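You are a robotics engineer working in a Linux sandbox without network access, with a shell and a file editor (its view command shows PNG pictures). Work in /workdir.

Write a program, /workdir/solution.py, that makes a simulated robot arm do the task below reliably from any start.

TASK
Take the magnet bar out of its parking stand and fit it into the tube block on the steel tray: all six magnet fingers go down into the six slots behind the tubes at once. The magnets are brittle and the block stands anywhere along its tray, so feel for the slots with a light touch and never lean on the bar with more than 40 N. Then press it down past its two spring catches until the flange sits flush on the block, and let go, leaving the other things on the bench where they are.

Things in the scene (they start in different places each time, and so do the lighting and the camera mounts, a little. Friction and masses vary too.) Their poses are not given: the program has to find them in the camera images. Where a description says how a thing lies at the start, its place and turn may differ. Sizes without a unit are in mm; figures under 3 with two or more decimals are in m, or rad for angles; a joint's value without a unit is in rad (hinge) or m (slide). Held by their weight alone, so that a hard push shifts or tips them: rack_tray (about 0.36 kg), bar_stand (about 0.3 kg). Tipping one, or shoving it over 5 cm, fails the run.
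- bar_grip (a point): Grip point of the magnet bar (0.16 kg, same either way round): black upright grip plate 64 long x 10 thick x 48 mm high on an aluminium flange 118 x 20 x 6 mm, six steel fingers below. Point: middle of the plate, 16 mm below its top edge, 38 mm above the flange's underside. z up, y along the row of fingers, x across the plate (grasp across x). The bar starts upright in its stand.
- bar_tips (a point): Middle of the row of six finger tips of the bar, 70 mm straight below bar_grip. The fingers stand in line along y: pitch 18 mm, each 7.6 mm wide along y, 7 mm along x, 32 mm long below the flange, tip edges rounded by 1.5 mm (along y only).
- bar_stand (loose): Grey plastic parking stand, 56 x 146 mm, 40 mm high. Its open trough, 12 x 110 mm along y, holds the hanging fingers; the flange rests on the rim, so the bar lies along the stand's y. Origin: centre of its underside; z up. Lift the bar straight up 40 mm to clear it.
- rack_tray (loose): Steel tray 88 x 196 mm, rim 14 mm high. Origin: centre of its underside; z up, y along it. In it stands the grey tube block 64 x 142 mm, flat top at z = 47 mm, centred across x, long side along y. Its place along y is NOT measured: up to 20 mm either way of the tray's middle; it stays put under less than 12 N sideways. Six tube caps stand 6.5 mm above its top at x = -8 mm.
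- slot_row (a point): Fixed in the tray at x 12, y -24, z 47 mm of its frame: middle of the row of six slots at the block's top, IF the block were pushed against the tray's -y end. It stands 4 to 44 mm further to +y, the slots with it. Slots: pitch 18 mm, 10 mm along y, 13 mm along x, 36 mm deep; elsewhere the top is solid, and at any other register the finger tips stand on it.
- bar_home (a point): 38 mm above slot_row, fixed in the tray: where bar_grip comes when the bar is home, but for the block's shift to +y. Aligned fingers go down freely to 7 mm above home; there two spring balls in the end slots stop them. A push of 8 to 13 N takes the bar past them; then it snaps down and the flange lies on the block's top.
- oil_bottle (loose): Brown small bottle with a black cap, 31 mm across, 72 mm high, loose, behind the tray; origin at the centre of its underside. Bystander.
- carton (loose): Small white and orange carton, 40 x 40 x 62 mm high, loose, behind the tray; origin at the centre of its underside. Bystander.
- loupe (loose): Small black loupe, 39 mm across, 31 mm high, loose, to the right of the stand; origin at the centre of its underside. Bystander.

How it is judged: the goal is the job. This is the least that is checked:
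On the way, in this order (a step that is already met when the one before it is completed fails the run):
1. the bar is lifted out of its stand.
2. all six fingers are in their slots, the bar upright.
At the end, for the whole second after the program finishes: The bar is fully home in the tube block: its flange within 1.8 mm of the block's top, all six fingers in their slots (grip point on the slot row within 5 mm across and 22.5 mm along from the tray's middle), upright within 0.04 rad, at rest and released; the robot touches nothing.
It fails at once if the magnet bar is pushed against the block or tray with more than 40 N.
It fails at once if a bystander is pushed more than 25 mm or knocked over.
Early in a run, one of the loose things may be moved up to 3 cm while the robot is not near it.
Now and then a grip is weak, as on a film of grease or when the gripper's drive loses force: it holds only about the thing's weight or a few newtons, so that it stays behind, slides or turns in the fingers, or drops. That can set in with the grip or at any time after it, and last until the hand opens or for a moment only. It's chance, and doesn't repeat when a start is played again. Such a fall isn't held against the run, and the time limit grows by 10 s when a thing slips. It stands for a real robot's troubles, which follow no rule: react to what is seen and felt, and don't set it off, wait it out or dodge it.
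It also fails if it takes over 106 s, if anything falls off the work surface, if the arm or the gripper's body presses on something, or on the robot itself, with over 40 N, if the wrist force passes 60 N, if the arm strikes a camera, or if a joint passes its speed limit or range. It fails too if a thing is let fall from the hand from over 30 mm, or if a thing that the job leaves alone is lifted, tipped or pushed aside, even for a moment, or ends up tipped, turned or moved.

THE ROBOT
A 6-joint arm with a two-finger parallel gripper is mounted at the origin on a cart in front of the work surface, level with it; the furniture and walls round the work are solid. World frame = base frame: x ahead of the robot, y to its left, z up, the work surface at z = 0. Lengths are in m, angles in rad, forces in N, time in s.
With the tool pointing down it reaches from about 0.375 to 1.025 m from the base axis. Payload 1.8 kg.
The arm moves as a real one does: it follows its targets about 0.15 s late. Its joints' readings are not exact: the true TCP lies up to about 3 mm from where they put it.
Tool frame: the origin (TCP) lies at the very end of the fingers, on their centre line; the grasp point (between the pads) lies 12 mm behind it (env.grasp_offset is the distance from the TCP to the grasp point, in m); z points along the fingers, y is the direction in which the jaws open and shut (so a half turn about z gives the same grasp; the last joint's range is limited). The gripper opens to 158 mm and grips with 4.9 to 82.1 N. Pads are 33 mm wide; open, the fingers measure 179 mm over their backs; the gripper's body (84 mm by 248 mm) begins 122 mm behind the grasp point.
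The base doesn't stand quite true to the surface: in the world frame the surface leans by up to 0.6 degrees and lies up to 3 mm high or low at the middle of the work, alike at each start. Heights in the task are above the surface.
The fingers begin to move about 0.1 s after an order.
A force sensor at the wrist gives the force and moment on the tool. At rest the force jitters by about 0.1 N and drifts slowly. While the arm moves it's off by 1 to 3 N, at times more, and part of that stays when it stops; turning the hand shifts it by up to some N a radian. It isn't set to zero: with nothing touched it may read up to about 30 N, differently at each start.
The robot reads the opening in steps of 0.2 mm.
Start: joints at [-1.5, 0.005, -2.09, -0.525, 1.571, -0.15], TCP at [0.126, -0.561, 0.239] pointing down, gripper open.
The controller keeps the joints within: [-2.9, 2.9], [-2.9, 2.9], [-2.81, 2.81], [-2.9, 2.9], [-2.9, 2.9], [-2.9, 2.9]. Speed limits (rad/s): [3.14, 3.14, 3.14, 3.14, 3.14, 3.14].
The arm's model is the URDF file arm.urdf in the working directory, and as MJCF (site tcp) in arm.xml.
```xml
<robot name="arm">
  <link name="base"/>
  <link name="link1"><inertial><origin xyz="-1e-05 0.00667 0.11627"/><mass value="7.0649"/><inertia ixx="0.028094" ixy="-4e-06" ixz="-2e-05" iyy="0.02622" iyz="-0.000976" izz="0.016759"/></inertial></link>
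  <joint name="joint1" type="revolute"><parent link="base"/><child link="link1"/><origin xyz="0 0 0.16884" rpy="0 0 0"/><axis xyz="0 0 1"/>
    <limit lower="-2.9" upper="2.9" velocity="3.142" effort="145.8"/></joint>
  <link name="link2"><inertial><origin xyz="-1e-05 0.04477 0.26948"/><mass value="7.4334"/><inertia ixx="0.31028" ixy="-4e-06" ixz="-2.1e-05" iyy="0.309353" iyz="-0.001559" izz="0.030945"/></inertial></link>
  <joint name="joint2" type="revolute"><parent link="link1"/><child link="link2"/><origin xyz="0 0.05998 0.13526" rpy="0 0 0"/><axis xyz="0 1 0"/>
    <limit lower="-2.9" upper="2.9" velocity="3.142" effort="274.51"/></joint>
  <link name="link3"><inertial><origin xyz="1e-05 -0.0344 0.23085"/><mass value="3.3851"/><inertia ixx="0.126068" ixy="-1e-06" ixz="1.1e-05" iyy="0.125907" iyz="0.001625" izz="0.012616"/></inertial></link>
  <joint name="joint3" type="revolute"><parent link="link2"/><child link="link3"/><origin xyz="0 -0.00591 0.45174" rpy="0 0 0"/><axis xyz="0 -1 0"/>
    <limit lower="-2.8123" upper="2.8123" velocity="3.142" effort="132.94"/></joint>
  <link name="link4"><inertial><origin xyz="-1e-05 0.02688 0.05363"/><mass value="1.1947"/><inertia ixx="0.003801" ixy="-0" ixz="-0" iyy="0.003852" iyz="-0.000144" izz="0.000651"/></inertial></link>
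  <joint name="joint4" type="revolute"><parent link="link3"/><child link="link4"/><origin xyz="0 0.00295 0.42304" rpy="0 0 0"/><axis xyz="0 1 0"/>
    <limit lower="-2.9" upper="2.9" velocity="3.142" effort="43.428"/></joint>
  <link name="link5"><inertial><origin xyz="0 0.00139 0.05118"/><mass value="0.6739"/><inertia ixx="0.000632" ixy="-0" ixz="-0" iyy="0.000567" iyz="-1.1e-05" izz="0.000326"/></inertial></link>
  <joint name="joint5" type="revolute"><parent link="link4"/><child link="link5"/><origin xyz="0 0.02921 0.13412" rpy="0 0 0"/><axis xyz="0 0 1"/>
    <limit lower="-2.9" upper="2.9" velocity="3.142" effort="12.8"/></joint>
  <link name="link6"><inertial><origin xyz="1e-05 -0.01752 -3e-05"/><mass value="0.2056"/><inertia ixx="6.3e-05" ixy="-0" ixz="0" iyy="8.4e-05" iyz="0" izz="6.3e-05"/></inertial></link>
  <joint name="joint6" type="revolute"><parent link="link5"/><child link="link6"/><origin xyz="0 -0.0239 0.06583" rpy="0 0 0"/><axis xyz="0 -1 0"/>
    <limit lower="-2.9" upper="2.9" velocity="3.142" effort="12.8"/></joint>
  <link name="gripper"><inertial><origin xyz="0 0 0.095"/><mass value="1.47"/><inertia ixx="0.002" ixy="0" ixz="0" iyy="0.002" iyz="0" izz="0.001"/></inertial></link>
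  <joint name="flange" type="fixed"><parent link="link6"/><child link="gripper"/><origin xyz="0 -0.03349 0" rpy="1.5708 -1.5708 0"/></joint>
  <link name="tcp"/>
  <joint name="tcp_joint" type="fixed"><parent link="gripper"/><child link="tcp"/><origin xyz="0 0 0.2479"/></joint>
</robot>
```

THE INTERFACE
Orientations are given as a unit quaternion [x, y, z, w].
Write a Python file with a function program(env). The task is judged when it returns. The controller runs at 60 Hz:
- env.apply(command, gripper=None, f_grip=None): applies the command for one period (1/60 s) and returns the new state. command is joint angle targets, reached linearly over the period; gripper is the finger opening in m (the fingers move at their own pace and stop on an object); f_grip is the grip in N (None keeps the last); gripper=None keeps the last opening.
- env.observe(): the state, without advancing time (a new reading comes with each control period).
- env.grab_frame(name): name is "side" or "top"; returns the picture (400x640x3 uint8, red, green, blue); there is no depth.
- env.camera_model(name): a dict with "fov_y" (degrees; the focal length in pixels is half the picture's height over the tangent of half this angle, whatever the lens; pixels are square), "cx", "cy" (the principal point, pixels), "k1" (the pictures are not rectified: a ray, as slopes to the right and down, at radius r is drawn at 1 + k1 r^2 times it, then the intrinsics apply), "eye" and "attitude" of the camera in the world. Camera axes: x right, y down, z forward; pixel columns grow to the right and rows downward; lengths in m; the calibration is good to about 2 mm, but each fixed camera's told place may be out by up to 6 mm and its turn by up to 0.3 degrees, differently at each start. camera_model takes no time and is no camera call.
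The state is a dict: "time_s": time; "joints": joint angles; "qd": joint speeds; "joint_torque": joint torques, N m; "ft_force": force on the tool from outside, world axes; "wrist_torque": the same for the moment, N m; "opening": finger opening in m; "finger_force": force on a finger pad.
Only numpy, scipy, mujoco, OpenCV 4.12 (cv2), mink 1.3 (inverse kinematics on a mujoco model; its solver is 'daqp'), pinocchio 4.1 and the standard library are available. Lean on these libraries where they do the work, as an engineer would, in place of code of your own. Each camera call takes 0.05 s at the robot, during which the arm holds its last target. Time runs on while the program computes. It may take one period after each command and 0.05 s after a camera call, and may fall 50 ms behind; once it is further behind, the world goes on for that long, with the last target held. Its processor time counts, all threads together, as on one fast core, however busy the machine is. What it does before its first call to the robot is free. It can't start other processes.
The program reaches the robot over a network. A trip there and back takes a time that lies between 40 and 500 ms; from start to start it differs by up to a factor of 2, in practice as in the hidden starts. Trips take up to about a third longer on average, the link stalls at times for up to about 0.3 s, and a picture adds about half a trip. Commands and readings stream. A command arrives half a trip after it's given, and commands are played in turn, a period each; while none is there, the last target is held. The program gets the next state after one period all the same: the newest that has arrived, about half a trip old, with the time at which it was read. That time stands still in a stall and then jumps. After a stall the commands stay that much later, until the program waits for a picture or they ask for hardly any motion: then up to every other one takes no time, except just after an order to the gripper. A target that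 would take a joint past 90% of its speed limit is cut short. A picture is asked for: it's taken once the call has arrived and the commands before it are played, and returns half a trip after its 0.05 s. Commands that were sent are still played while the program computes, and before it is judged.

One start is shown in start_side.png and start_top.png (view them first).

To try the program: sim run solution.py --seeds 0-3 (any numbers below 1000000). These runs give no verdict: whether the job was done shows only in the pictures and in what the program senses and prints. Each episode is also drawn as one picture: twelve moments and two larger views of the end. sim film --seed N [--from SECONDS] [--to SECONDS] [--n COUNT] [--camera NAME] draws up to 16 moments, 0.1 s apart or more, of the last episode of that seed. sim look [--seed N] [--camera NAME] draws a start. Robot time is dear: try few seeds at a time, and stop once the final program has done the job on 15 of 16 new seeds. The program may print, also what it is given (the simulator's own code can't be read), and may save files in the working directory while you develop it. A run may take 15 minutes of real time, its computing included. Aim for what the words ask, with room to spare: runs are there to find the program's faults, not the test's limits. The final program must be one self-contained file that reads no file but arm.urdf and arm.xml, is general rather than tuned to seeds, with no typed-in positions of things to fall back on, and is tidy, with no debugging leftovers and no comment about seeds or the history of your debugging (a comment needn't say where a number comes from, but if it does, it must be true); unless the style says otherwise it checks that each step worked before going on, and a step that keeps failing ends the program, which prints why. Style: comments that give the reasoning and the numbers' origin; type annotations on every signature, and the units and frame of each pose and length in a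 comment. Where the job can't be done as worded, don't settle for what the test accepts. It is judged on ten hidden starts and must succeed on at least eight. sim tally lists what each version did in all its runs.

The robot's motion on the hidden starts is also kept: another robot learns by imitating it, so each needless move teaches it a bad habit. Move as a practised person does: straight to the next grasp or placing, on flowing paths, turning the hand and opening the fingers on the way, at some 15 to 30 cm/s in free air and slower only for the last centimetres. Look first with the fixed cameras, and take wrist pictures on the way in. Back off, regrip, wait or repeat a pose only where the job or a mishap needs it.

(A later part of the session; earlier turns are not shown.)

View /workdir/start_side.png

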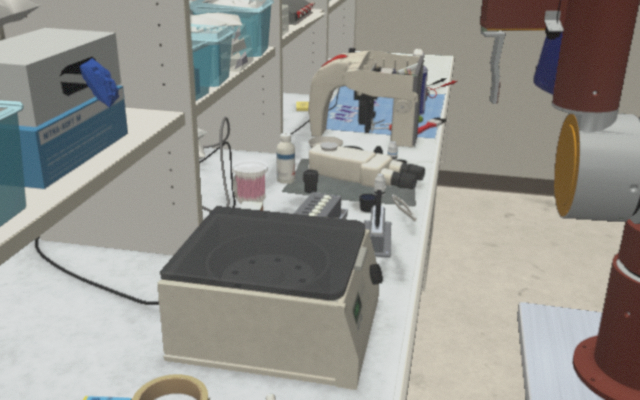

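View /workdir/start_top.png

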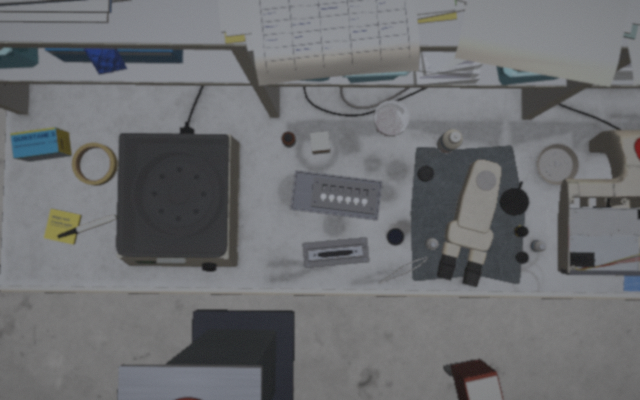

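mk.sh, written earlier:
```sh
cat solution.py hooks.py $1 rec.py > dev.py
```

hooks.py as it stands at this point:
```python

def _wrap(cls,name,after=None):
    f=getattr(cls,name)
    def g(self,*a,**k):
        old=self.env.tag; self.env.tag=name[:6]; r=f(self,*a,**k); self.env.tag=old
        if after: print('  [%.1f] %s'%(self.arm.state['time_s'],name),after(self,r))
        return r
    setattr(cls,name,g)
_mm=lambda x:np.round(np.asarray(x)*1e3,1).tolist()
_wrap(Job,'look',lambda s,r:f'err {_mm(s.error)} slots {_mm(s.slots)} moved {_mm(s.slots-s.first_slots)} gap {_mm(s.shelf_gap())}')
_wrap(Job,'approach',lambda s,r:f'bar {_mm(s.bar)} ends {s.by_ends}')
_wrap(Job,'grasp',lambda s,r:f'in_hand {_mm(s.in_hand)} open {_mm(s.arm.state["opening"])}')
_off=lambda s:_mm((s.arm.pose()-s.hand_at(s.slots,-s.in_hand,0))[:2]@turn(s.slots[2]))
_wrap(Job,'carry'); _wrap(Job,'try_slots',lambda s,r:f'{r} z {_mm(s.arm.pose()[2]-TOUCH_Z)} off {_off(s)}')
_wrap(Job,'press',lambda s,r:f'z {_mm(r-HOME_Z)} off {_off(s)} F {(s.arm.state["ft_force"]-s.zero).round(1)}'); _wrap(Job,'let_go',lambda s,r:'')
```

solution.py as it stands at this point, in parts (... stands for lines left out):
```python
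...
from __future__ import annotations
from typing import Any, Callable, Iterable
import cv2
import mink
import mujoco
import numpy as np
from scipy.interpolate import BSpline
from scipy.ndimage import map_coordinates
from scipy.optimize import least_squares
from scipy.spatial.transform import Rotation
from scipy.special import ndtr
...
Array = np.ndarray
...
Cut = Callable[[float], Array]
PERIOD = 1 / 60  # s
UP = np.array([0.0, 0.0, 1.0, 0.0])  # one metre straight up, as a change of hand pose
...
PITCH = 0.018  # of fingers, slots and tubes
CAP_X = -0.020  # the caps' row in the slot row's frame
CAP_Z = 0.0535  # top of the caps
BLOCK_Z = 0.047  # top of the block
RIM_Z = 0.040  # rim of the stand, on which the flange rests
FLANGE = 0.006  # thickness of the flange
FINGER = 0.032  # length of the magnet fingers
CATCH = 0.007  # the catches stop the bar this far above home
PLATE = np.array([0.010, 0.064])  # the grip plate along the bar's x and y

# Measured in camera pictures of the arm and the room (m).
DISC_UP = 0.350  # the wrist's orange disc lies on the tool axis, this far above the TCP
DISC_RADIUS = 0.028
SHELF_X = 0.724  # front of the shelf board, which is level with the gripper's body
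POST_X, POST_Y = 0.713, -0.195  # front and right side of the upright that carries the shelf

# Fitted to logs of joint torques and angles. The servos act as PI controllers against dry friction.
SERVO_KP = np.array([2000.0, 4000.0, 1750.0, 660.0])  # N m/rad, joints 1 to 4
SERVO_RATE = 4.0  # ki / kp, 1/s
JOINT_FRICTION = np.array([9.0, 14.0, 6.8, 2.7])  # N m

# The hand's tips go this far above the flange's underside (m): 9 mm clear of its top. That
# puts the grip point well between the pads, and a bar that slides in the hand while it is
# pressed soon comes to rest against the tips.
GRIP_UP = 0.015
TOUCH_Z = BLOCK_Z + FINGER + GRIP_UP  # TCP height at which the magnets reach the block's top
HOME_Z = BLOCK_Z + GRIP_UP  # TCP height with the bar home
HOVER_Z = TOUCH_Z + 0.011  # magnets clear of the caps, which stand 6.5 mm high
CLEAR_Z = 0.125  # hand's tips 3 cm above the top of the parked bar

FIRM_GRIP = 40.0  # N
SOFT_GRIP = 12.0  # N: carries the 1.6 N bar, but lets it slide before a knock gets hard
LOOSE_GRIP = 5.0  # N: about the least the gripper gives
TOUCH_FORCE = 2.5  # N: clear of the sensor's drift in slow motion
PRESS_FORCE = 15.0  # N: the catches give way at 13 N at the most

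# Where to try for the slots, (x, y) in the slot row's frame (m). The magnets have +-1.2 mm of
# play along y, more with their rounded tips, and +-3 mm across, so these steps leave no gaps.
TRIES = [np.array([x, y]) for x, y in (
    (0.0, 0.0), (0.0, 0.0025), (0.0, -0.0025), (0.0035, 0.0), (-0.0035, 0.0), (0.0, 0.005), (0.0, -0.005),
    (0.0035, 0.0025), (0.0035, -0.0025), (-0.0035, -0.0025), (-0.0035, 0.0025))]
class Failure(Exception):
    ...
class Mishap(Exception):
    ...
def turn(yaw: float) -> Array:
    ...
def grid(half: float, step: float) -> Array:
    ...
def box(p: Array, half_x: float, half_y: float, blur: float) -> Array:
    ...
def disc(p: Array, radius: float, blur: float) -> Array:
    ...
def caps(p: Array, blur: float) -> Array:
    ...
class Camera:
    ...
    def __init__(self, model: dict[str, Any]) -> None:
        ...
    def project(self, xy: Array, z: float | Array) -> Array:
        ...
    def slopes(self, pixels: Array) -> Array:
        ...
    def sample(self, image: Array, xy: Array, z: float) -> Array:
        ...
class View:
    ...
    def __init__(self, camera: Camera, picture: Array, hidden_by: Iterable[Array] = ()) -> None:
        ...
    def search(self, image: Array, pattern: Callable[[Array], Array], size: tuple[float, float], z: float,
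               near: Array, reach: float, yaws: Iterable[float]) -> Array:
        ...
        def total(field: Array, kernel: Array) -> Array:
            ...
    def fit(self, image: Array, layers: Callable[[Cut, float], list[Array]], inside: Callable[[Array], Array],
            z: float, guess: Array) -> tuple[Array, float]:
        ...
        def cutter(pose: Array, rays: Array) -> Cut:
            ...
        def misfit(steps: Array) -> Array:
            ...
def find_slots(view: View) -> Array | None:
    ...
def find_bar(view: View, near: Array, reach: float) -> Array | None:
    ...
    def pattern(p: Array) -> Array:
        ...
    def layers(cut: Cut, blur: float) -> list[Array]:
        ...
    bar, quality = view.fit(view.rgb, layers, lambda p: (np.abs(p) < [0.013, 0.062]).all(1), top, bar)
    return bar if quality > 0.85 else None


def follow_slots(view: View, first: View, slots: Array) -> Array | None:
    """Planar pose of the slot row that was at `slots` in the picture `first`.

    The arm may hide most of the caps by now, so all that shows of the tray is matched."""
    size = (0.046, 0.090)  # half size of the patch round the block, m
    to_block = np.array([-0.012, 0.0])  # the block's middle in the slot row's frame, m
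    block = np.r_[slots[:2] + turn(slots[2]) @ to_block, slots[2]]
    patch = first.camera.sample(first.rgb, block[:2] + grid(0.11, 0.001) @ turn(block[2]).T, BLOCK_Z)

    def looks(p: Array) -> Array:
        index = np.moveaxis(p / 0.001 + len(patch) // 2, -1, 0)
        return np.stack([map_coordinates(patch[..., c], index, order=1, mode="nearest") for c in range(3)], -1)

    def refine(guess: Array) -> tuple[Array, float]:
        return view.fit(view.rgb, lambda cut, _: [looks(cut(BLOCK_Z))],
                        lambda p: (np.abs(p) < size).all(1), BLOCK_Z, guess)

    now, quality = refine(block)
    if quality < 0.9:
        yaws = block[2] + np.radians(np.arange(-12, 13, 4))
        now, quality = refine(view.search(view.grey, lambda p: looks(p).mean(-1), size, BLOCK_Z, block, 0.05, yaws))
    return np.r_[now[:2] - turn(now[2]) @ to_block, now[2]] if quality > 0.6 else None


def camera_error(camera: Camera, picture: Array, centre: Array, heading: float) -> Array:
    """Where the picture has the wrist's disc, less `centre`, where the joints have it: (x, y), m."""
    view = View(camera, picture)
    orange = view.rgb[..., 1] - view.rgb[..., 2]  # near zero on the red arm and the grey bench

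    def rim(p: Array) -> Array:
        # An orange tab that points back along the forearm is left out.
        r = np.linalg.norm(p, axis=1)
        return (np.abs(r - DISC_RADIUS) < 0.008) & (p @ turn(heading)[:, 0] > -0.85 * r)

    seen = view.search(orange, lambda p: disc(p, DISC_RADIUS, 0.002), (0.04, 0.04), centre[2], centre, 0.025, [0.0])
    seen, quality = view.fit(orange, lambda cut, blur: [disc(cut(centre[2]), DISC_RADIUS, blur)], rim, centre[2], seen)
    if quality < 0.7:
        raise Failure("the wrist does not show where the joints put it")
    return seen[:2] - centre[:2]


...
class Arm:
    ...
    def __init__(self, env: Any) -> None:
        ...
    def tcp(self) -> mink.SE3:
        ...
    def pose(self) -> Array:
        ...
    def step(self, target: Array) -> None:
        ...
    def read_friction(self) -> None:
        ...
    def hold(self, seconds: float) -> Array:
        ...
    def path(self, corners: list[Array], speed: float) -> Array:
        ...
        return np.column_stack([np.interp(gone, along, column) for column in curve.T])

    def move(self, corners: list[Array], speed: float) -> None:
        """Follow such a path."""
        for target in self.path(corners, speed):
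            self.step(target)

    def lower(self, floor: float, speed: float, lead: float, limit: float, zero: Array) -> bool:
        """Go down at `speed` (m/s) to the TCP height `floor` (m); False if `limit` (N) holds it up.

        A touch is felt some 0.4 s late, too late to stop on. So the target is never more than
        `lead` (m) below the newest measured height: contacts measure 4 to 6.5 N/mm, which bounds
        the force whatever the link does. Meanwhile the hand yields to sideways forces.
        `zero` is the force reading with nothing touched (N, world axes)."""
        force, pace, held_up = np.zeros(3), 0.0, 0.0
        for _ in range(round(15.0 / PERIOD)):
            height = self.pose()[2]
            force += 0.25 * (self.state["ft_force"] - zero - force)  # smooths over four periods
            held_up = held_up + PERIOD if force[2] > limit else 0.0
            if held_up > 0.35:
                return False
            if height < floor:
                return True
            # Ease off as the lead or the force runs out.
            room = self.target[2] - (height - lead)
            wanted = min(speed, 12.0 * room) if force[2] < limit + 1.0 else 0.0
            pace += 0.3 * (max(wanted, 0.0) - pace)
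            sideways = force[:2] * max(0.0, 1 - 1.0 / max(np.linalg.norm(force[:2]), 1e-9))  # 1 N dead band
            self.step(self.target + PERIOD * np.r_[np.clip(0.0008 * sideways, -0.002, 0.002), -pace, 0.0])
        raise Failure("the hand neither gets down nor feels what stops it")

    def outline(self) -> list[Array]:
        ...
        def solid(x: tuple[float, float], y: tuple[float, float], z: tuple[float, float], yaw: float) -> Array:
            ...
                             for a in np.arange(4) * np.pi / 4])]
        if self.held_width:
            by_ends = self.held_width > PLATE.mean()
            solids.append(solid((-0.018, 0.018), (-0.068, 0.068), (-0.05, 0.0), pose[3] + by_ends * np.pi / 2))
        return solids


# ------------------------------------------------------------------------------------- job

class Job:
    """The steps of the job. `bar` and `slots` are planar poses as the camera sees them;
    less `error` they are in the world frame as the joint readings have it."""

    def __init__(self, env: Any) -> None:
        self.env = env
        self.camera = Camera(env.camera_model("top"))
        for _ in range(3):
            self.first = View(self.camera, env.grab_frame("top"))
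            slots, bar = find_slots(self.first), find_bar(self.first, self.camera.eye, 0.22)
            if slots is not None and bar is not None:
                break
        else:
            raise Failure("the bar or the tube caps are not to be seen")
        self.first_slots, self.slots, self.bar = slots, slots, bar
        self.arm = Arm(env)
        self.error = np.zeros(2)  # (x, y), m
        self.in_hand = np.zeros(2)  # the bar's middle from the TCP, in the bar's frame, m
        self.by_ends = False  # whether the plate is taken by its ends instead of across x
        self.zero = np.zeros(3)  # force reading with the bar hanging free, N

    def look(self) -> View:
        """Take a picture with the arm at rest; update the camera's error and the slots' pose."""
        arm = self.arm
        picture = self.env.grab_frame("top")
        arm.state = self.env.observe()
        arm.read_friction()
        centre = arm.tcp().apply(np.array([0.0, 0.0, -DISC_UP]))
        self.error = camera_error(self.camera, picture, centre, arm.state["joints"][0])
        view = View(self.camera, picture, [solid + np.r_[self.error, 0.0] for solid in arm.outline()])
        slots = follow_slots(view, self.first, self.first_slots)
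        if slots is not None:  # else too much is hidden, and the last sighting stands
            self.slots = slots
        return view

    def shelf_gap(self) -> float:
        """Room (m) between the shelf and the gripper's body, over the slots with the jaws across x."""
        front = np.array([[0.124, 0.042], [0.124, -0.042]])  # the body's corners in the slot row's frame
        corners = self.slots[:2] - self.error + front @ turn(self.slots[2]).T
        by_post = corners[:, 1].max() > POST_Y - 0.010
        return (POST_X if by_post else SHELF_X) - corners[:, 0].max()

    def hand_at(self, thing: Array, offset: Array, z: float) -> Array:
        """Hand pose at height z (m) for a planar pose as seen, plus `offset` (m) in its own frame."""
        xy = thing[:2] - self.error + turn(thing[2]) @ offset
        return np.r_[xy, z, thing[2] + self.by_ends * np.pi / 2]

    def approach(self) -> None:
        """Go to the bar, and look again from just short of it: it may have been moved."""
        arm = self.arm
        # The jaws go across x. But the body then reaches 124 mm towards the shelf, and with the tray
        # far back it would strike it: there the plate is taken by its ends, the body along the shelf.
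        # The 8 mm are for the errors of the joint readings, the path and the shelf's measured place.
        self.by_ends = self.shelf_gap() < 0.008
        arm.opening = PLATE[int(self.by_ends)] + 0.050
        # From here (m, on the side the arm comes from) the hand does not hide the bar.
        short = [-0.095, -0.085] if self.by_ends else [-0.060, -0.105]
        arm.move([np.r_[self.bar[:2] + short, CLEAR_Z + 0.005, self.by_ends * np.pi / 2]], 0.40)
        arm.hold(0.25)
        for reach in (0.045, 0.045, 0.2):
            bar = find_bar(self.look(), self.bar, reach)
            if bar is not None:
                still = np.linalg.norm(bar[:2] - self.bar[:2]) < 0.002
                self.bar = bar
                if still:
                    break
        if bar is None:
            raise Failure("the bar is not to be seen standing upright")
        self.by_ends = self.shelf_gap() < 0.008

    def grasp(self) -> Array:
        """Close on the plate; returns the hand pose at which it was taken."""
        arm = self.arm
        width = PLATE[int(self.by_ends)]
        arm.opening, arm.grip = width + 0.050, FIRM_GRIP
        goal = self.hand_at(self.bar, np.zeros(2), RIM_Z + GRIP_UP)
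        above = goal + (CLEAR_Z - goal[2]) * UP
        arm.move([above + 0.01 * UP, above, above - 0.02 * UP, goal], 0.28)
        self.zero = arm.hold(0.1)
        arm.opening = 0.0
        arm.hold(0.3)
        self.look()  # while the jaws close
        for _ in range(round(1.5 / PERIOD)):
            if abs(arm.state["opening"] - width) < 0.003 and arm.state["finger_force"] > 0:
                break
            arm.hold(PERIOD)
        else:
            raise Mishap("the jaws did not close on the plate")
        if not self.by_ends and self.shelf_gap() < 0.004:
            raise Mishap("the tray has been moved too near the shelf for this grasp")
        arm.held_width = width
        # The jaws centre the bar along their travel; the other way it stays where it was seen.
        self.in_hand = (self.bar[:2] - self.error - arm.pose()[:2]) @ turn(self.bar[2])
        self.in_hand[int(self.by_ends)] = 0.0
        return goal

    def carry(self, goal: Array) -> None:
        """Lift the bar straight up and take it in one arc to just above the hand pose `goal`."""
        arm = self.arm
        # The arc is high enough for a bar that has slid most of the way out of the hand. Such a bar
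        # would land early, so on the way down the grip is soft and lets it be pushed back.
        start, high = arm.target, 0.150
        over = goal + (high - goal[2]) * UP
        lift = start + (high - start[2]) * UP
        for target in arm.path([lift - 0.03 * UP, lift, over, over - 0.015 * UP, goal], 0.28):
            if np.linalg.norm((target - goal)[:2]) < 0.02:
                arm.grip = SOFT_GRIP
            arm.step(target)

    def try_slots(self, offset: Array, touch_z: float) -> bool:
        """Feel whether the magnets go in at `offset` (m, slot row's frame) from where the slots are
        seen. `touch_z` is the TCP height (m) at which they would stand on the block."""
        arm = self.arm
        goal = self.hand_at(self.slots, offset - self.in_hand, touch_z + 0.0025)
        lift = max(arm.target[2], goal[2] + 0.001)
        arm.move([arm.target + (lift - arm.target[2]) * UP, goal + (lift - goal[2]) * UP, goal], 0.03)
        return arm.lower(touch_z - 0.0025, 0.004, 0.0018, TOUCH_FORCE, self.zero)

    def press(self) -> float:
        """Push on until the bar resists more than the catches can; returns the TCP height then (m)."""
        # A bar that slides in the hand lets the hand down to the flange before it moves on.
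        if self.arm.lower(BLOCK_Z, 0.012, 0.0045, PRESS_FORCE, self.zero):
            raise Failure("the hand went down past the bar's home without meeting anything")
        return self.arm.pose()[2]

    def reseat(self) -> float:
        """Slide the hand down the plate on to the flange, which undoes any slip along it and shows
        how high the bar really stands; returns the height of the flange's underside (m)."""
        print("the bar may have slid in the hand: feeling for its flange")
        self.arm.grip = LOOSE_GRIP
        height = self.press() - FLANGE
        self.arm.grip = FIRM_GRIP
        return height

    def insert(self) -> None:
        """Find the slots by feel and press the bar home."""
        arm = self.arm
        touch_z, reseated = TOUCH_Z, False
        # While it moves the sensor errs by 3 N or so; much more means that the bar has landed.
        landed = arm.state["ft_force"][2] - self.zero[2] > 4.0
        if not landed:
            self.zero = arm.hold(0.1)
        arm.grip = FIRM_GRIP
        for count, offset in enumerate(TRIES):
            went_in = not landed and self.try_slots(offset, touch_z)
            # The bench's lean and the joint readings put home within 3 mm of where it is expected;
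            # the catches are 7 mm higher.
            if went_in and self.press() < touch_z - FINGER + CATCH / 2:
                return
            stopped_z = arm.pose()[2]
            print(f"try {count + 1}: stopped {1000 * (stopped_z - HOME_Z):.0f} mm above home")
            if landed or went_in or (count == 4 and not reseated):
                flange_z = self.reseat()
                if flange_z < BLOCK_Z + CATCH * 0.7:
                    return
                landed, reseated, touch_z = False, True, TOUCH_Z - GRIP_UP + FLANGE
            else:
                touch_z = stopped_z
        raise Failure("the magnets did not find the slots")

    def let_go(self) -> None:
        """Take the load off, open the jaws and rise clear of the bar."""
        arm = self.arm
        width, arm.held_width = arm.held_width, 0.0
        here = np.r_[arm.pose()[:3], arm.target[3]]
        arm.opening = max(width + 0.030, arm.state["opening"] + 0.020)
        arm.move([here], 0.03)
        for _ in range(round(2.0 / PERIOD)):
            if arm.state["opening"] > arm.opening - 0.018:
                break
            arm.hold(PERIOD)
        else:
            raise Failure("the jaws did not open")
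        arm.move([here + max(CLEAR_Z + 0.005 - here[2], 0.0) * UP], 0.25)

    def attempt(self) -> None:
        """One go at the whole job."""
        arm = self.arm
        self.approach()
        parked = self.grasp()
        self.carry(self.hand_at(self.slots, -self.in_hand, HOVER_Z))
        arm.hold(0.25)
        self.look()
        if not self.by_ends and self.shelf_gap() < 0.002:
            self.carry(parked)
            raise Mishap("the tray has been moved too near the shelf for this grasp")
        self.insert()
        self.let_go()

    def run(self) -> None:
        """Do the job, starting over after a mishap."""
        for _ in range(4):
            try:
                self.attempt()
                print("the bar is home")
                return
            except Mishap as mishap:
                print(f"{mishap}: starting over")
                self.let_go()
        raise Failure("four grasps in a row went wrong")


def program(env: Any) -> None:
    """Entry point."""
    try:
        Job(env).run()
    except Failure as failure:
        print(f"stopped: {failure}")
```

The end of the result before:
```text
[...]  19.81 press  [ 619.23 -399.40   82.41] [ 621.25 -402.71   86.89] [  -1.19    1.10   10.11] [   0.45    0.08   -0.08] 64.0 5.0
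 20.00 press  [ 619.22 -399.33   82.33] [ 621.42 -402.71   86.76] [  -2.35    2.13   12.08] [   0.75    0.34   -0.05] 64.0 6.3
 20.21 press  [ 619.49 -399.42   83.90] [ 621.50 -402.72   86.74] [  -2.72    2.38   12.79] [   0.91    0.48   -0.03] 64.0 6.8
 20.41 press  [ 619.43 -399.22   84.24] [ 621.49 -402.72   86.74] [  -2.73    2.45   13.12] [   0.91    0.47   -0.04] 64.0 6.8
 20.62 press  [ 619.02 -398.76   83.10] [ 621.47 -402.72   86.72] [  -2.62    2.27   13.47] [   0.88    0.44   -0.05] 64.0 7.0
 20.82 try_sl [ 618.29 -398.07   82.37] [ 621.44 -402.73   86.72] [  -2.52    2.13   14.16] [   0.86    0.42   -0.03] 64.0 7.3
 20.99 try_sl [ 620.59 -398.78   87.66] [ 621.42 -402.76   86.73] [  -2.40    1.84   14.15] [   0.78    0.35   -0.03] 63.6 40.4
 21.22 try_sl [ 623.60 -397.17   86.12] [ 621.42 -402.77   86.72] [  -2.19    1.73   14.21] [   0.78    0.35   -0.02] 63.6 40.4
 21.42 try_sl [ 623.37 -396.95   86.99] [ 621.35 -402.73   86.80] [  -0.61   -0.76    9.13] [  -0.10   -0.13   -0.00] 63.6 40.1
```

```bash
cd /workdir; python - <<'E'
import re
s=open('solution.py').read()
def rep(a,b):
    global s
    assert s.count(a)==1,a
    s=s.replace(a,b)
rep("DISC_UP = 0.350","DISC_UP = 0.340")
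rep('''TOUCH_Z = BLOCK_Z + FINGER + GRIP_UP  # TCP height at which the magnets reach the block's top
HOME_Z = BLOCK_Z + GRIP_UP  # TCP height with the bar home
HOVER_Z = TOUCH_Z + 0.011  # magnets clear of the caps, which stand 6.5 mm high
CLEAR_Z = 0.125  # hand's tips 3 cm above the top of the parked bar
''','''CLEAR_Z = 0.125  # m: the hand's tips pass 3 cm above the top of the parked bar
CARRY_Z = 0.150  # m: the magnets clear the caps even if the bar has slid most of the way out
''')
rep("SOFT_GRIP = 12.0  # N: carries the 1.6 N bar, but lets it slide before a knock gets hard","SOFT_GRIP = 10.0  # N: carries the 1.6 N bar, but lets it slide at some 22 N (friction measured 1.1)")
rep("PRESS_FORCE = 15.0  # N: the catches give way at 13 N at the most","PRESS_FORCE = 14.0  # N, on top of the bar's weight: the catches give way at 13 N at the most\nSNAP_FORCE = -1.5  # N: past the catches the bar is pulled down, by about 4 N as measured")
rep('''    size = (0.046, 0.090)  # half size of the patch round the block, m
''','''    size = (0.038, 0.076)  # half size of the patch, m: the block and a border of tray
''')
rep('''    The arm may hide most of the caps by now, so all that shows of the tray is matched."""''','''    The arm may hide some of the caps by now, so all that shows of the block is matched."""''')
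rep('''def camera_error(''','''def tray_moved(view: View, earlier: View, slots: Array) -> bool:
    """Whether what both pictures show of the tray round `slots` differs; a corner is enough."""
    points = grid(0.12, 0.002)
    points = slots[:2] + points[np.abs(points[:, 0, 0] + 0.012) < 0.06] @ turn(slots[2]).T
    both = view.camera.sample(view.clear * earlier.clear, points, BLOCK_Z) > 0.99
    if not both.any():
        return False
    now, then = (view.camera.sample(v.grey, points, BLOCK_Z)[both] for v in (view, earlier))
    exposure = np.median(now / np.maximum(then, 1.0))
    return bool((np.abs(now - exposure * then) > 8.0).mean() > 0.08)  # noise is 1 to 2 grey levels


def camera_error(''')
rep('''    def lower(self, floor''','''    def wait_for(self, done: Callable[[], bool], seconds: float) -> bool:
        """Stay put until the readings show `done`; False if they do not in time."""
        for _ in range(round(seconds / PERIOD)):
            if done():
                return True
            self.step(self.target)
        return False

    def lower(self, floor''')
rep('''zero: Array) -> bool:
        """Go down at `speed` (m/s) to the TCP height `floor` (m); False if `limit` (N) holds it up.
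''','''zero: Array) -> tuple[bool, float]:
        """Go down at `speed` (m/s) to the TCP height `floor` (m), unless `limit` (N) holds the hand up.
        Returns whether it got there, and the least upward force on the way (N).
''')
rep("force, pace, held_up = np.zeros(3), 0.0, 0.0","force, least, pace, held_up = np.zeros(3), 0.0, 0.0, 0.0")
rep('''            if held_up > 0.35:
                return False
            if height < floor:
                return True
''','''            least = min(least, force[2])
            if height < floor or held_up > patience:
                return height < floor, least
''')
rep("lead: float, limit: float, zero: Array)","lead: float, limit: float, patience: float,\n              zero: Array)")
rep("unless `limit` (N) holds the hand up.\n        Returns whether","unless `limit` (N) holds the hand up\n        for `patience` (s). Returns whether")
rep("contacts measure 4 to 6.5 N/mm","contacts measure 3.5 to 6.5 N/mm")
i=s.index("# ------------------------------------------------------------------------------------- job")
s=s[:i]+'''# ------------------------------------------------------------------------------------- job

class Job:
    """The steps of the job. `bar` and `slots` are planar poses as the camera sees them;
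    less `error` they are in the world frame as the joint readings have it."""

    def __init__(self, env: Any) -> None:
        self.env = env
        self.camera = Camera(env.camera_model("top"))
        for _ in range(3):
            self.first = View(self.camera, env.grab_frame("top"))
            slots, bar = find_slots(self.first), find_bar(self.first, self.camera.eye, 0.22)
            if slots is not None and bar is not None:
                break
        else:
            raise Failure("the bar or the tube caps are not to be seen")
        self.first_slots, self.slots, self.bar = slots, slots, bar
        self.sighting = self.first  # the last picture in which the slots were located
        self.arm = Arm(env)
        self.error = np.zeros(2)  # (x, y), m
        self.by_ends = False  # whether the plate is taken by its ends instead of across x
        self.in_hand = np.zeros(2)  # the bar's middle from the TCP, in the bar's frame, m
        self.touch_z = 0.0  # TCP height at which the magnets reach the block's top, m
        self.zero = np.zeros(3)  # force reading with nothing touched, N, world axes

    def look(self) -> View:
        """Take a picture with the arm at rest, and measure the camera's error in it."""
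        arm = self.arm
        picture = self.env.grab_frame("top")
        arm.state = self.env.observe()
        arm.read_friction()
        centre = arm.tcp().apply(np.array([0.0, 0.0, -DISC_UP]))
        self.error = camera_error(self.camera, picture, centre, arm.state["joints"][0])
        return View(self.camera, picture, [solid + np.r_[self.error, 0.0] for solid in arm.outline()])

    def update_slots(self, view: View) -> None:
        """Follow the tray if it has been moved."""
        if not tray_moved(view, self.sighting, self.slots):
            return
        slots = follow_slots(view, self.first, self.first_slots)
        if slots is not None:  # else the next picture will still show it as moved
            self.slots, self.sighting = slots, view

    def shelf_gap(self) -> float:
        """Room (m) between the shelf and the gripper's body, over the slots with the jaws across x."""
        front = np.array([[0.124, 0.042], [0.124, -0.042]])  # the body's corners in the slot row's frame, m
        corners = self.slots[:2] - self.error + front @ turn(self.slots[2]).T
        by_post = corners[:, 1].max() > POST_Y - 0.010
        return (POST_X if by_post else SHELF_X) - corners[:, 0].max()

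    def choose_grasp(self) -> None:
        """The jaws go across x. But the body then reaches 124 mm towards the shelf, and with the tray
        far back it would strike it: there the plate is taken by its ends, the body along the shelf."""
        # A tray that may yet be moved gets more margin, which mostly spares a change of grasp.
        may_move = self.sighting is self.first
        self.by_ends = self.shelf_gap() < SHELF_MARGIN + (0.012 if may_move else 0.002)

    def shelf_in_the_way(self) -> bool:
        """Whether the grasp that was chosen no longer fits."""
        return not self.by_ends and self.shelf_gap() < SHELF_MARGIN

    def hand_at(self, thing: Array, offset: Array, z: float) -> Array:
        """Hand pose at height z (m) for a planar pose as seen, plus `offset` (m) in its own frame."""
        xy = thing[:2] - self.error + turn(thing[2]) @ offset
        return np.r_[xy, z, thing[2] + self.by_ends * np.pi / 2]

    def approach(self) -> None:
        """Go to the bar, and look again from just short of it: things may have been moved."""
        arm = self.arm
        self.choose_grasp()
        arm.opening = PLATE[int(self.by_ends)] + OPEN_BY
        # From here (m, on the side the arm comes from) the hand does not hide the bar.
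        short = [-0.095, -0.085] if self.by_ends else [-0.060, -0.105]
        arm.move([np.r_[self.bar[:2] + short, CLEAR_Z + 0.005, self.by_ends * np.pi / 2]], 0.40)
        arm.hold(0.25)
        for reach in (0.045, 0.2, 0.045):  # m; until two pictures in a row agree
            view = self.look()
            bar = find_bar(view, self.bar, reach)
            if bar is not None:
                shift, self.bar = np.linalg.norm(bar[:2] - self.bar[:2]), bar
                if shift < 0.002:
                    break
        if bar is None:
            raise Failure("the bar is not to be seen standing upright")
        self.update_slots(view)
        self.choose_grasp()

    def grasp(self) -> Array:
        """Come down over the plate and close on it; returns the hand pose at which it was taken."""
        arm = self.arm
        width = PLATE[int(self.by_ends)]
        arm.opening, arm.grip = width + OPEN_BY, FIRM_GRIP
        goal = self.hand_at(self.bar, np.zeros(2), RIM_Z + GRIP_UP)
        above = goal + (CLEAR_Z - goal[2]) * UP
        arm.move([above + 0.01 * UP, above, above - 0.02 * UP, goal], 0.28)
        arm.hold(0.1)
        arm.opening = 0.0
        self.zero = arm.hold(0.3)
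        self.update_slots(self.look())  # while the jaws close
        if not arm.wait_for(lambda: abs(arm.state["opening"] - width) < 0.003
                            and arm.state["finger_force"] > 0.7 * FIRM_GRIP, 1.0):
            raise Mishap("the jaws have no firm hold of the plate")
        # The jaws centre the bar along their travel; the other way it stays where it was seen.
        taken = arm.pose()
        self.in_hand = (self.bar[:2] - self.error - taken[:2]) @ turn(self.bar[2])
        self.in_hand[int(self.by_ends)] = 0.0
        if self.shelf_in_the_way():
            print("the tray has been moved towards the shelf: changing to the plate's ends")
            self.bar[:2] = taken[:2] + self.error + turn(self.bar[2]) @ self.in_hand
            self.let_go()
            self.by_ends = True
            return self.grasp()
        # Counted from the stand's rim, the block's height is free of the bench's and the joints' offsets.
        self.touch_z = taken[2] + BLOCK_Z + FINGER - RIM_Z
        arm.held_width = width
        return goal

    def swing(self, goal: Array) -> None:
        """Take the bar straight up, over and straight down to the hand pose `goal`, in one arc."""
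        arm = self.arm
        rise, fall = (CARRY_Z - arm.target[2]) * UP, (CARRY_Z - goal[2]) * UP
        corners = [arm.target + 0.7 * rise, arm.target + rise, goal + fall, goal + 0.7 * fall, goal]
        for target in arm.path(corners, 0.28):
            # A bar that has slid would land early: a soft grip lets it be pushed back, unharmed.
            arm.grip = SOFT_GRIP if np.linalg.norm((target - goal)[:2]) < 0.02 else FIRM_GRIP
            arm.step(target)
        arm.hold(0.25)

    def carry(self, parked: Array) -> None:
        """Bring the bar from the hand pose `parked` to just above the slots, clear of the 6.5 mm caps."""
        for _ in range(3):
            self.swing(self.hand_at(self.slots, -self.in_hand, self.touch_z + 0.010))
            # The hand now hides too much of the tray to locate it, but not to see that it is still there.
            if not tray_moved(self.look(), self.sighting, self.slots):
                return
            print("the tray has been moved: going back for a clear look")
            self.swing(parked + (CLEAR_Z - parked[2]) * UP)
            self.update_slots(self.look())
            if self.shelf_in_the_way():
                self.arm.move([parked], 0.10)
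                self.arm.hold(0.4)
                raise Mishap("the tray is now too near the shelf for this grasp")
        raise Failure("the tray cannot be located")

    def try_slots(self, offset: Array) -> bool:
        """Feel whether the magnets go in at `offset` (m, slot row's frame) from where the slots are seen."""
        arm = self.arm
        goal = self.hand_at(self.slots, offset - self.in_hand, self.touch_z + 0.002)
        if arm.target[2] < goal[2]:  # resting on the block after the last try
            arm.move([arm.target + (goal[2] + 0.001 - arm.target[2]) * UP], 0.05)
            arm.wait_for(lambda: arm.pose()[2] > self.touch_z + 0.001, 1.2)
        arm.move([goal + 0.7 * (arm.target[2] - goal[2]) * UP, goal], 0.04)
        # The patience gives the rounded tips time to slide in off an edge.
        return arm.lower(self.touch_z - 0.0025, 0.004, 0.0018, TOUCH_FORCE, 0.4, self.zero)[0]

    def press(self) -> bool:
        """Push on until the bar resists more than the catches can; returns whether it is home."""
        # The floor (m) allows for the hand sliding down the plate as far as the flange.
        through, least = self.arm.lower(BLOCK_Z, 0.013, 0.0055, PRESS_FORCE, 0.2, self.zero)
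        if through:
            raise Failure("the hand went down past the bar's home without meeting anything")
        # Either the hand is nearer home than the catches are, or, if the bar has slid down in the
        # hand and so got there early, the snap has been felt.
        return self.arm.pose()[2] < self.touch_z - FINGER + CATCH / 2 or least < SNAP_FORCE

    def search(self, offsets: list[Array]) -> bool:
        """Try the offsets (m, slot row's frame) in turn, and press on where the magnets go in;
        returns whether the bar is home."""
        for offset in offsets:
            if self.try_slots(offset) and self.press():
                return True
            self.touch_z = self.arm.pose()[2]
        return False

    def insert(self) -> None:
        """Find the slots by feel and press the bar home."""
        arm = self.arm
        # After a move the sensor is up to 3 N off, and the bar's weight now pulls it down.
        landed = arm.state["ft_force"][2] - self.zero[2] > 4.0
        if not landed:
            self.zero = arm.hold(0.1)
            arm.grip = FIRM_GRIP
            if self.search(TRIES[:5]):
                return
        # A bar that has slid in the hand may be askew, or be stopped by the catches and not by the
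        # block's top. A push with a loose grip squares it up in the one case and seats it in the other.
        print("the bar may have slid in the hand: settling it")
        arm.grip = LOOSE_GRIP
        if self.press():
            return
        arm.grip = FIRM_GRIP
        self.touch_z = arm.pose()[2]
        if not self.search(TRIES):
            raise Failure("the magnets did not find the slots")

    def let_go(self) -> None:
        """Take the load off, open the jaws and rise clear of the bar."""
        arm = self.arm
        arm.held_width = 0.0
        rest = arm.target + (arm.pose()[2] - arm.target[2]) * UP
        arm.move([rest], 0.05)
        width = PLATE[int(self.by_ends)]
        arm.opening = width + OPEN_BY
        if not arm.wait_for(lambda: arm.state["opening"] > width + 0.010, 2.0):
            raise Failure("the jaws did not open")
        arm.move([rest + max(CLEAR_Z + 0.005 - rest[2], 0.0) * UP], 0.25)

    def run(self) -> None:
        """Do the job, starting over after a mishap."""
        for _ in range(4):
            try:
                self.approach()
                self.carry(self.grasp())
                self.insert()
                self.let_go()
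                print("the bar is home")
                return
            except Mishap as mishap:
                print(f"{mishap}: starting over")
                self.let_go()
        raise Failure("four grasps in a row went wrong")


def program(env: Any) -> None:
    """Entry point."""
    try:
        Job(env).run()
    except Failure as failure:
        print(f"stopped: {failure}")
'''
rep("FIRM_GRIP = 40.0","OPEN_BY = 0.050  # m: the open jaws are this much wider than the plate\nSHELF_MARGIN = 0.006  # m, for the errors of the joint readings, the path and the shelf's place\n\nFIRM_GRIP = 40.0")
open('solution.py','w').write(s)
E
cat > hooks.py <<'E'

def _wrap(cls,name,after=None):
    f=getattr(cls,name)
    def g(self,*a,**k):
        old=self.env.tag; self.env.tag=name[:6]
        try: r=f(self,*a,**k)
        finally: self.env.tag=old
        if after: print('  [%.1f] %s'%(self.arm.state['time_s'],name),after(self,r))
        return r
    setattr(cls,name,g)
_mm=lambda x:np.round(np.asarray(x)*1e3,1).tolist()
_sl=lambda s:f'err {_mm(s.error)} slots {_mm(s.slots)} moved {_mm(s.slots-s.first_slots)} gap {_mm(s.shelf_gap())}'
_wrap(Job,'approach',lambda s,r:f'bar {_mm(s.bar)} ends {s.by_ends} '+_sl(s))
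_wrap(Job,'grasp',lambda s,r:f'in_hand {_mm(s.in_hand)} touch {_mm(s.touch_z)} '+_sl(s))
_off=lambda s:_mm((s.arm.pose()-s.hand_at(s.slots,-s.in_hand,0))[:2]@turn(s.slots[2]))
_wrap(Job,'carry',lambda s,r:f'err {_mm(s.error)}'); _wrap(Job,'try_slots',lambda s,r:f'{r} z {_mm(s.arm.pose()[2]-s.touch_z)} off {_off(s)}')
_wrap(Job,'press',lambda s,r:f'{r} z {_mm(s.arm.pose()[2]-s.touch_z+FINGER)} off {_off(s)} F {(s.arm.state["ft_force"]-s.zero).round(1)}'); _wrap(Job,'let_go',lambda s,r:'')
E
cat > probe_hook.py <<'E'

_press=Job.press
def _probe(s):
    arm=s.arm
    if arm.grip==FIRM_GRIP:
        R=turn(s.slots[2]); c=arm.target-0.005*UP; arm.move([c],0.02); arm.hold(0.4); out=[]
        s.env.tag='probe'
        for ax in (1,0):
            w=[]
            for sg in (1,-1):
                d=R[:,ax]*sg; p0=arm.target.copy(); x=0; hist=[]
                while x<0.011:
                    x+=0.002*PERIOD; arm.step(p0+np.r_[d,0,0]*x); t=arm.state['wrist_torque']-s.t0
                    f=np.array([-t[1],t[0]])/0.3; hist.append((_off(s)[ax],-f@d))
                    if -f@d>0.7 and x>0.001: break
                k=max([i for i,h in enumerate(hist) if h[1]<0.2]+[0]); w.append(hist[k][0])
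            mid=np.mean(w); out.append((w,round(mid,2)))
            c=s.hand_at(s.slots,-s.in_hand+[0 if ax else mid/1e3,out[0][1]/1e3],c[2]); arm.move([c],0.02); arm.hold(0.7)
        print('  WALLS y',out[0],'x',out[1])
    return _press(s)
Job.press=_probe
_ins=Job.insert
def _insert(s):
    T=[]
    for _ in range(6): s.arm.step(s.arm.target); T.append(s.arm.state['wrist_torque'])
    s.t0=np.mean(T,0); _ins(s)
Job.insert=_insert
E
cat > t9.py <<'E'
import sys,pickle,cv2,numpy as np, solution as S
for f in sys.argv[1:]:
    cm,pics,log=pickle.load(open(f,'rb')); cam=S.Camera(cm['top'])
    first=S.View(cam,pics[0][1]); sl0=sl=S.find_slots(first); last=first; P=[p for p in pics if p[0]=='top'][1:]
    for k,p in enumerate(P):
        class E:
            def observe(s): return p[2]
        a=S.Arm(E()); a.held_width=(k==len(P)-1)*(0.064 if p[2]['opening']>0.04 else 0.01)
        c=a.tcp().apply(np.array([0,0,-S.DISC_UP])); e=S.camera_error(cam,p[1],c,p[2]['joints'][0])
        v=S.View(cam,p[1],[s+np.r_[e,0] for s in a.outline()])
        def frac(view,earlier,slots):
            points = S.grid(0.12, 0.002); points = slots[:2] + points[np.abs(points[:, 0, 0] + 0.012) < 0.06] @ S.turn(slots[2]).T
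            both = cam.sample(view.clear * earlier.clear, points, S.BLOCK_Z) > 0.99
            now, then = (cam.sample(v.grey, points, S.BLOCK_Z)[both] for v in (view, earlier)); ex=np.median(now/then)
            return int(both.sum()),round(float((abs(now-ex*then)>8).mean()),3)
        r=frac(v,last,sl); r0=frac(v,first,sl0); n=S.follow_slots(v,first,sl0)
        print(f[-10:],k,r,'vs first',r0,(e*1e3).round(1),None if n is None else ((n-sl0)*1e3).round(1))
        if S.tray_moved(v,last,sl) and n is not None: sl,last=n,v
E
python t9.py data/run*
```

```text
347960.pkl 0 (7139, 0.0) vs first (7139, 0.0) [-1.   1.3] [ 0.  -0.  -0.1]
347960.pkl 1 (6819, 0.613) vs first (6819, 0.613) [-1.2  1.8] [-11.7 -25.7  -2.8]
347960.pkl 2 (1597, 0.0) vs first (2056, 0.563) [-0.8  0.1] [-12.  -26.    0.1]
914303.pkl 0 (7139, 0.0) vs first (7139, 0.0) [-1.3  2.1] [ 0.  0. -0.]
914303.pkl 1 (6106, 0.574) vs first (6106, 0.574) [-0.9  1.9] [-11.9 -26.   -2.5]
914303.pkl 2 (624, 0.0) vs first (739, 0.866) [-0.9  0.3] [-12.  -26.    2.5]
227732.pkl 0 (7139, 0.0) vs first (7139, 0.0) [-1.8 -0.6] [-0.  0.  0.]
227732.pkl 1 (5431, 0.502) vs first (5431, 0.502) [-1.8 -0.2] [23.8 -2.5 -1.6]
227732.pkl 2 (1041, 0.0) vs first (2192, 0.482) [-2.1  0. ] [20.2 -1.2 66.8]
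480087.pkl 0 (7139, 0.0) vs first (7139, 0.0) [-3.6  5.9] [ 0. -0.  0.]
480087.pkl 1 (7121, 0.502) vs first (7121, 0.502) [-3.7  5. ] [18.  -8.   0.6]
480087.pkl 2 (7139, 0.0) vs first (7139, 0.501) [-2.2  6.2] [18.  -8.   0.2]
480087.pkl 3 (7139, 0.0) vs first (7139, 0.501) [-3.7  4.9] [18.  -8.   0.3]
480087.pkl 4 (913, 0.0) vs first (1313, 0.414) [-4.8  4.1] [15.5 -7.4 40.6]
218890.pkl 0 (7139, 0.529) vs first (7139, 0.529) [-0.6 -3.5] [20.2 -8.1 -2.1]
218890.pkl 1 (7139, 0.0) vs first (7139, 0.526) [-0.2 -3.4] [20.1 -8.  -1.2]
218890.pkl 2 (861, 0.0) vs first (1205, 0.213) [ 0.5 -3.6] [17.6 -7.3 56.7]
```

```bash
cd /workdir; sh mk.sh probe_hook.py; sim run dev.py --seeds 7-12 | grep -v drawn
```

```text
seed 7: ran (28.04 s, 0.44 s of it while the program computed)
  peaks (forces smoothed over 0.04 s; joint_speed as a share of its limit): {'wrist_N': 21.52, 'joint_speed': 0.35}
  printed:
      [2.5] approach bar [419.3, -342.6, -19.6] ends True err [-3.0, -1.3] slots [591.6, -259.7, -117.6] moved [0.0, 0.0, 0.0] gap 1.3
      [4.9] grasp in_hand [-1.6, 0.0] touch 94.7 err [-2.4, -0.4] slots [577.7, -267.7, -119.5] moved [-13.9, -8.0, -1.9] gap 15.7
      [7.5] carry err [-3.2, -0.7]
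      [10.1] try_slots True z -2.6 off [0.0, 0.0]
      WALLS y ([1.7, -0.5], np.float64(0.6)) x ([2.0, -3.4], np.float64(-0.7))
      [25.2] press True z 2.2 off [3.9, -0.3] F [-6.6  3.1 22.4]
      [26.5] let_go 
    the bar is home
    data/run_1799214705578960884.pkl
seed 8: ran (28.75 s, 0.53 s of it while the program computed)
  peaks (forces smoothed over 0.04 s; joint_speed as a share of its limit): {'wrist_N': 20.43, 'joint_speed': 0.39}
  printed:
      [2.7] approach bar [429.8, -320.9, -375.4] ends True err [-1.7, -3.0] slots [585.1, -248.1, 124.2] moved [15.9, 2.1, -0.3] gap -2.0
      [5.1] grasp in_hand [-1.0, 0.0] touch 94.6 err [-0.9, -2.5] slots [585.1, -248.1, 124.2] moved [15.9, 2.1, -0.3] gap -1.2
      [7.5] carry err [-0.2, -2.6]
      [9.8] try_slots True z -2.6 off [-0.1, 0.4]
      WALLS y ([2.5, 0.2], np.float64(1.35)) x ([3.5, -2.2], np.float64(0.65))
      [25.8] press True z -0.7 off [5.4, -0.2] F [-5.   2.1 21.5]
      [27.1] let_go 
    the bar is home
    data/run_1799214705733036453.pkl
seed 9: ran (29.43 s, 0.47 s of it while the program computed)
  peaks (forces smoothed over 0.04 s; joint_speed as a share of its limit): {'wrist_N': 19.68, 'joint_speed': 0.42}
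  printed:
      [2.8] approach bar [401.9, -245.3, -366.2] ends True err [4.1, 3.4] slots [614.7, -284.7, 117.9] moved [18.4, 7.9, -3.2] gap -14.7
      [5.1] grasp in_hand [-1.2, 0.0] touch 94.5 err [4.7, 3.1] slots [614.7, -284.7, 117.9] moved [18.4, 7.9, -3.2] gap -14.1
      [7.9] carry err [5.3, 2.3]
      [10.4] try_slots True z -2.5 off [0.2, 0.3]
      WALLS y ([1.1, -0.5], np.float64(0.3)) x ([3.2, -2.4], np.float64(0.4))
      [26.4] press True z -0.5 off [4.7, -1.1] F [-5.7  3.4 21.1]
      [27.8] let_go 
    the bar is home
    data/run_1799214704264863992.pkl
seed 10: ran (28.86 s, 0.63 s of it while the program computed)
  peaks (forces smoothed over 0.04 s; joint_speed as a share of its limit): {'wrist_N': 19.89, 'joint_speed': 0.43}
  printed:
      [2.9] approach bar [435.4, -282.3, -440.9] ends True err [-0.9, 1.5] slots [584.4, -268.6, -157.0] moved [0.0, 0.0, 0.0] gap 9.7
      [5.5] grasp in_hand [-1.0, 0.0] touch 94.6 err [-0.4, 1.5] slots [590.4, -288.6, -158.0] moved [6.1, -20.0, -1.1] gap 4.1
      [8.2] carry err [0.2, 0.4]
      [10.8] try_slots True z -2.5 off [-0.2, -0.4]
      WALLS y ([-0.4, -1.5], np.float64(-0.95)) x ([3.9, -1.5], np.float64(1.2))
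      [25.9] press True z -0.5 off [5.9, -1.8] F [-5.2  3.  20.5]
      [27.1] let_go 
    the bar is home
    data/run_1799214703516692727.pkl
seed 11: ran (27.89 s, 0.48 s of it while the program computed)
  peaks (forces smoothed over 0.04 s; joint_speed as a share of its limit): {'wrist_N': 21.01, 'joint_speed': 0.37}
  printed:
      [2.3] approach bar [391.0, -339.0, 281.5] ends False err [-6.8, -0.2] slots [549.5, -343.1, -206.2] moved [0.0, 0.0, 0.0] gap 37.7
      [4.6] grasp in_hand [0.0, -0.6] touch 94.3 err [-6.8, 0.1] slots [541.5, -317.1, -205.8] moved [-8.0, 26.0, 0.4] gap 45.8
      [7.0] carry err [-7.3, -0.3]
      [9.3] try_slots True z -2.5 off [0.0, 0.1]
      WALLS y ([1.7, -0.4], np.float64(0.65)) x ([4.4, -1.2], np.float64(1.6))
      [25.2] press True z -0.5 off [6.2, -0.5] F [-4.9  3.6 22. ]
      [26.4] let_go 
    the bar is home
    data/run_1799214735629709859.pkl
seed 12: ran (26.76 s, 0.46 s of it while the program computed)
  peaks (forces smoothed over 0.04 s; joint_speed as a share of its limit): {'wrist_N': 21.35, 'joint_speed': 0.29}
  printed:
      [2.7] approach bar [410.2, -229.1, 183.7] ends True err [-1.3, 4.6] slots [586.0, -270.0, -144.0] moved [0.0, 0.0, 0.0] gap 8.0
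      [5.0] grasp in_hand [-0.8, 0.0] touch 94.6 err [-1.1, 4.2] slots [573.8, -260.1, -142.7] moved [-12.2, 9.9, 1.3] gap 20.4
      [7.5] carry err [-1.5, 3.1]
      [10.0] try_slots True z -2.5 off [-0.3, -0.8]
      WALLS y ([-0.3, -1.4], np.float64(-0.85)) x ([2.9, -2.5], np.float64(0.2))
      [23.9] press True z -0.4 off [4.7, -1.8] F [-6.1  4.7 22.2]
      [25.2] let_go 
    the bar is home
    data/run_1799214732535680567.pkl
6 run
```

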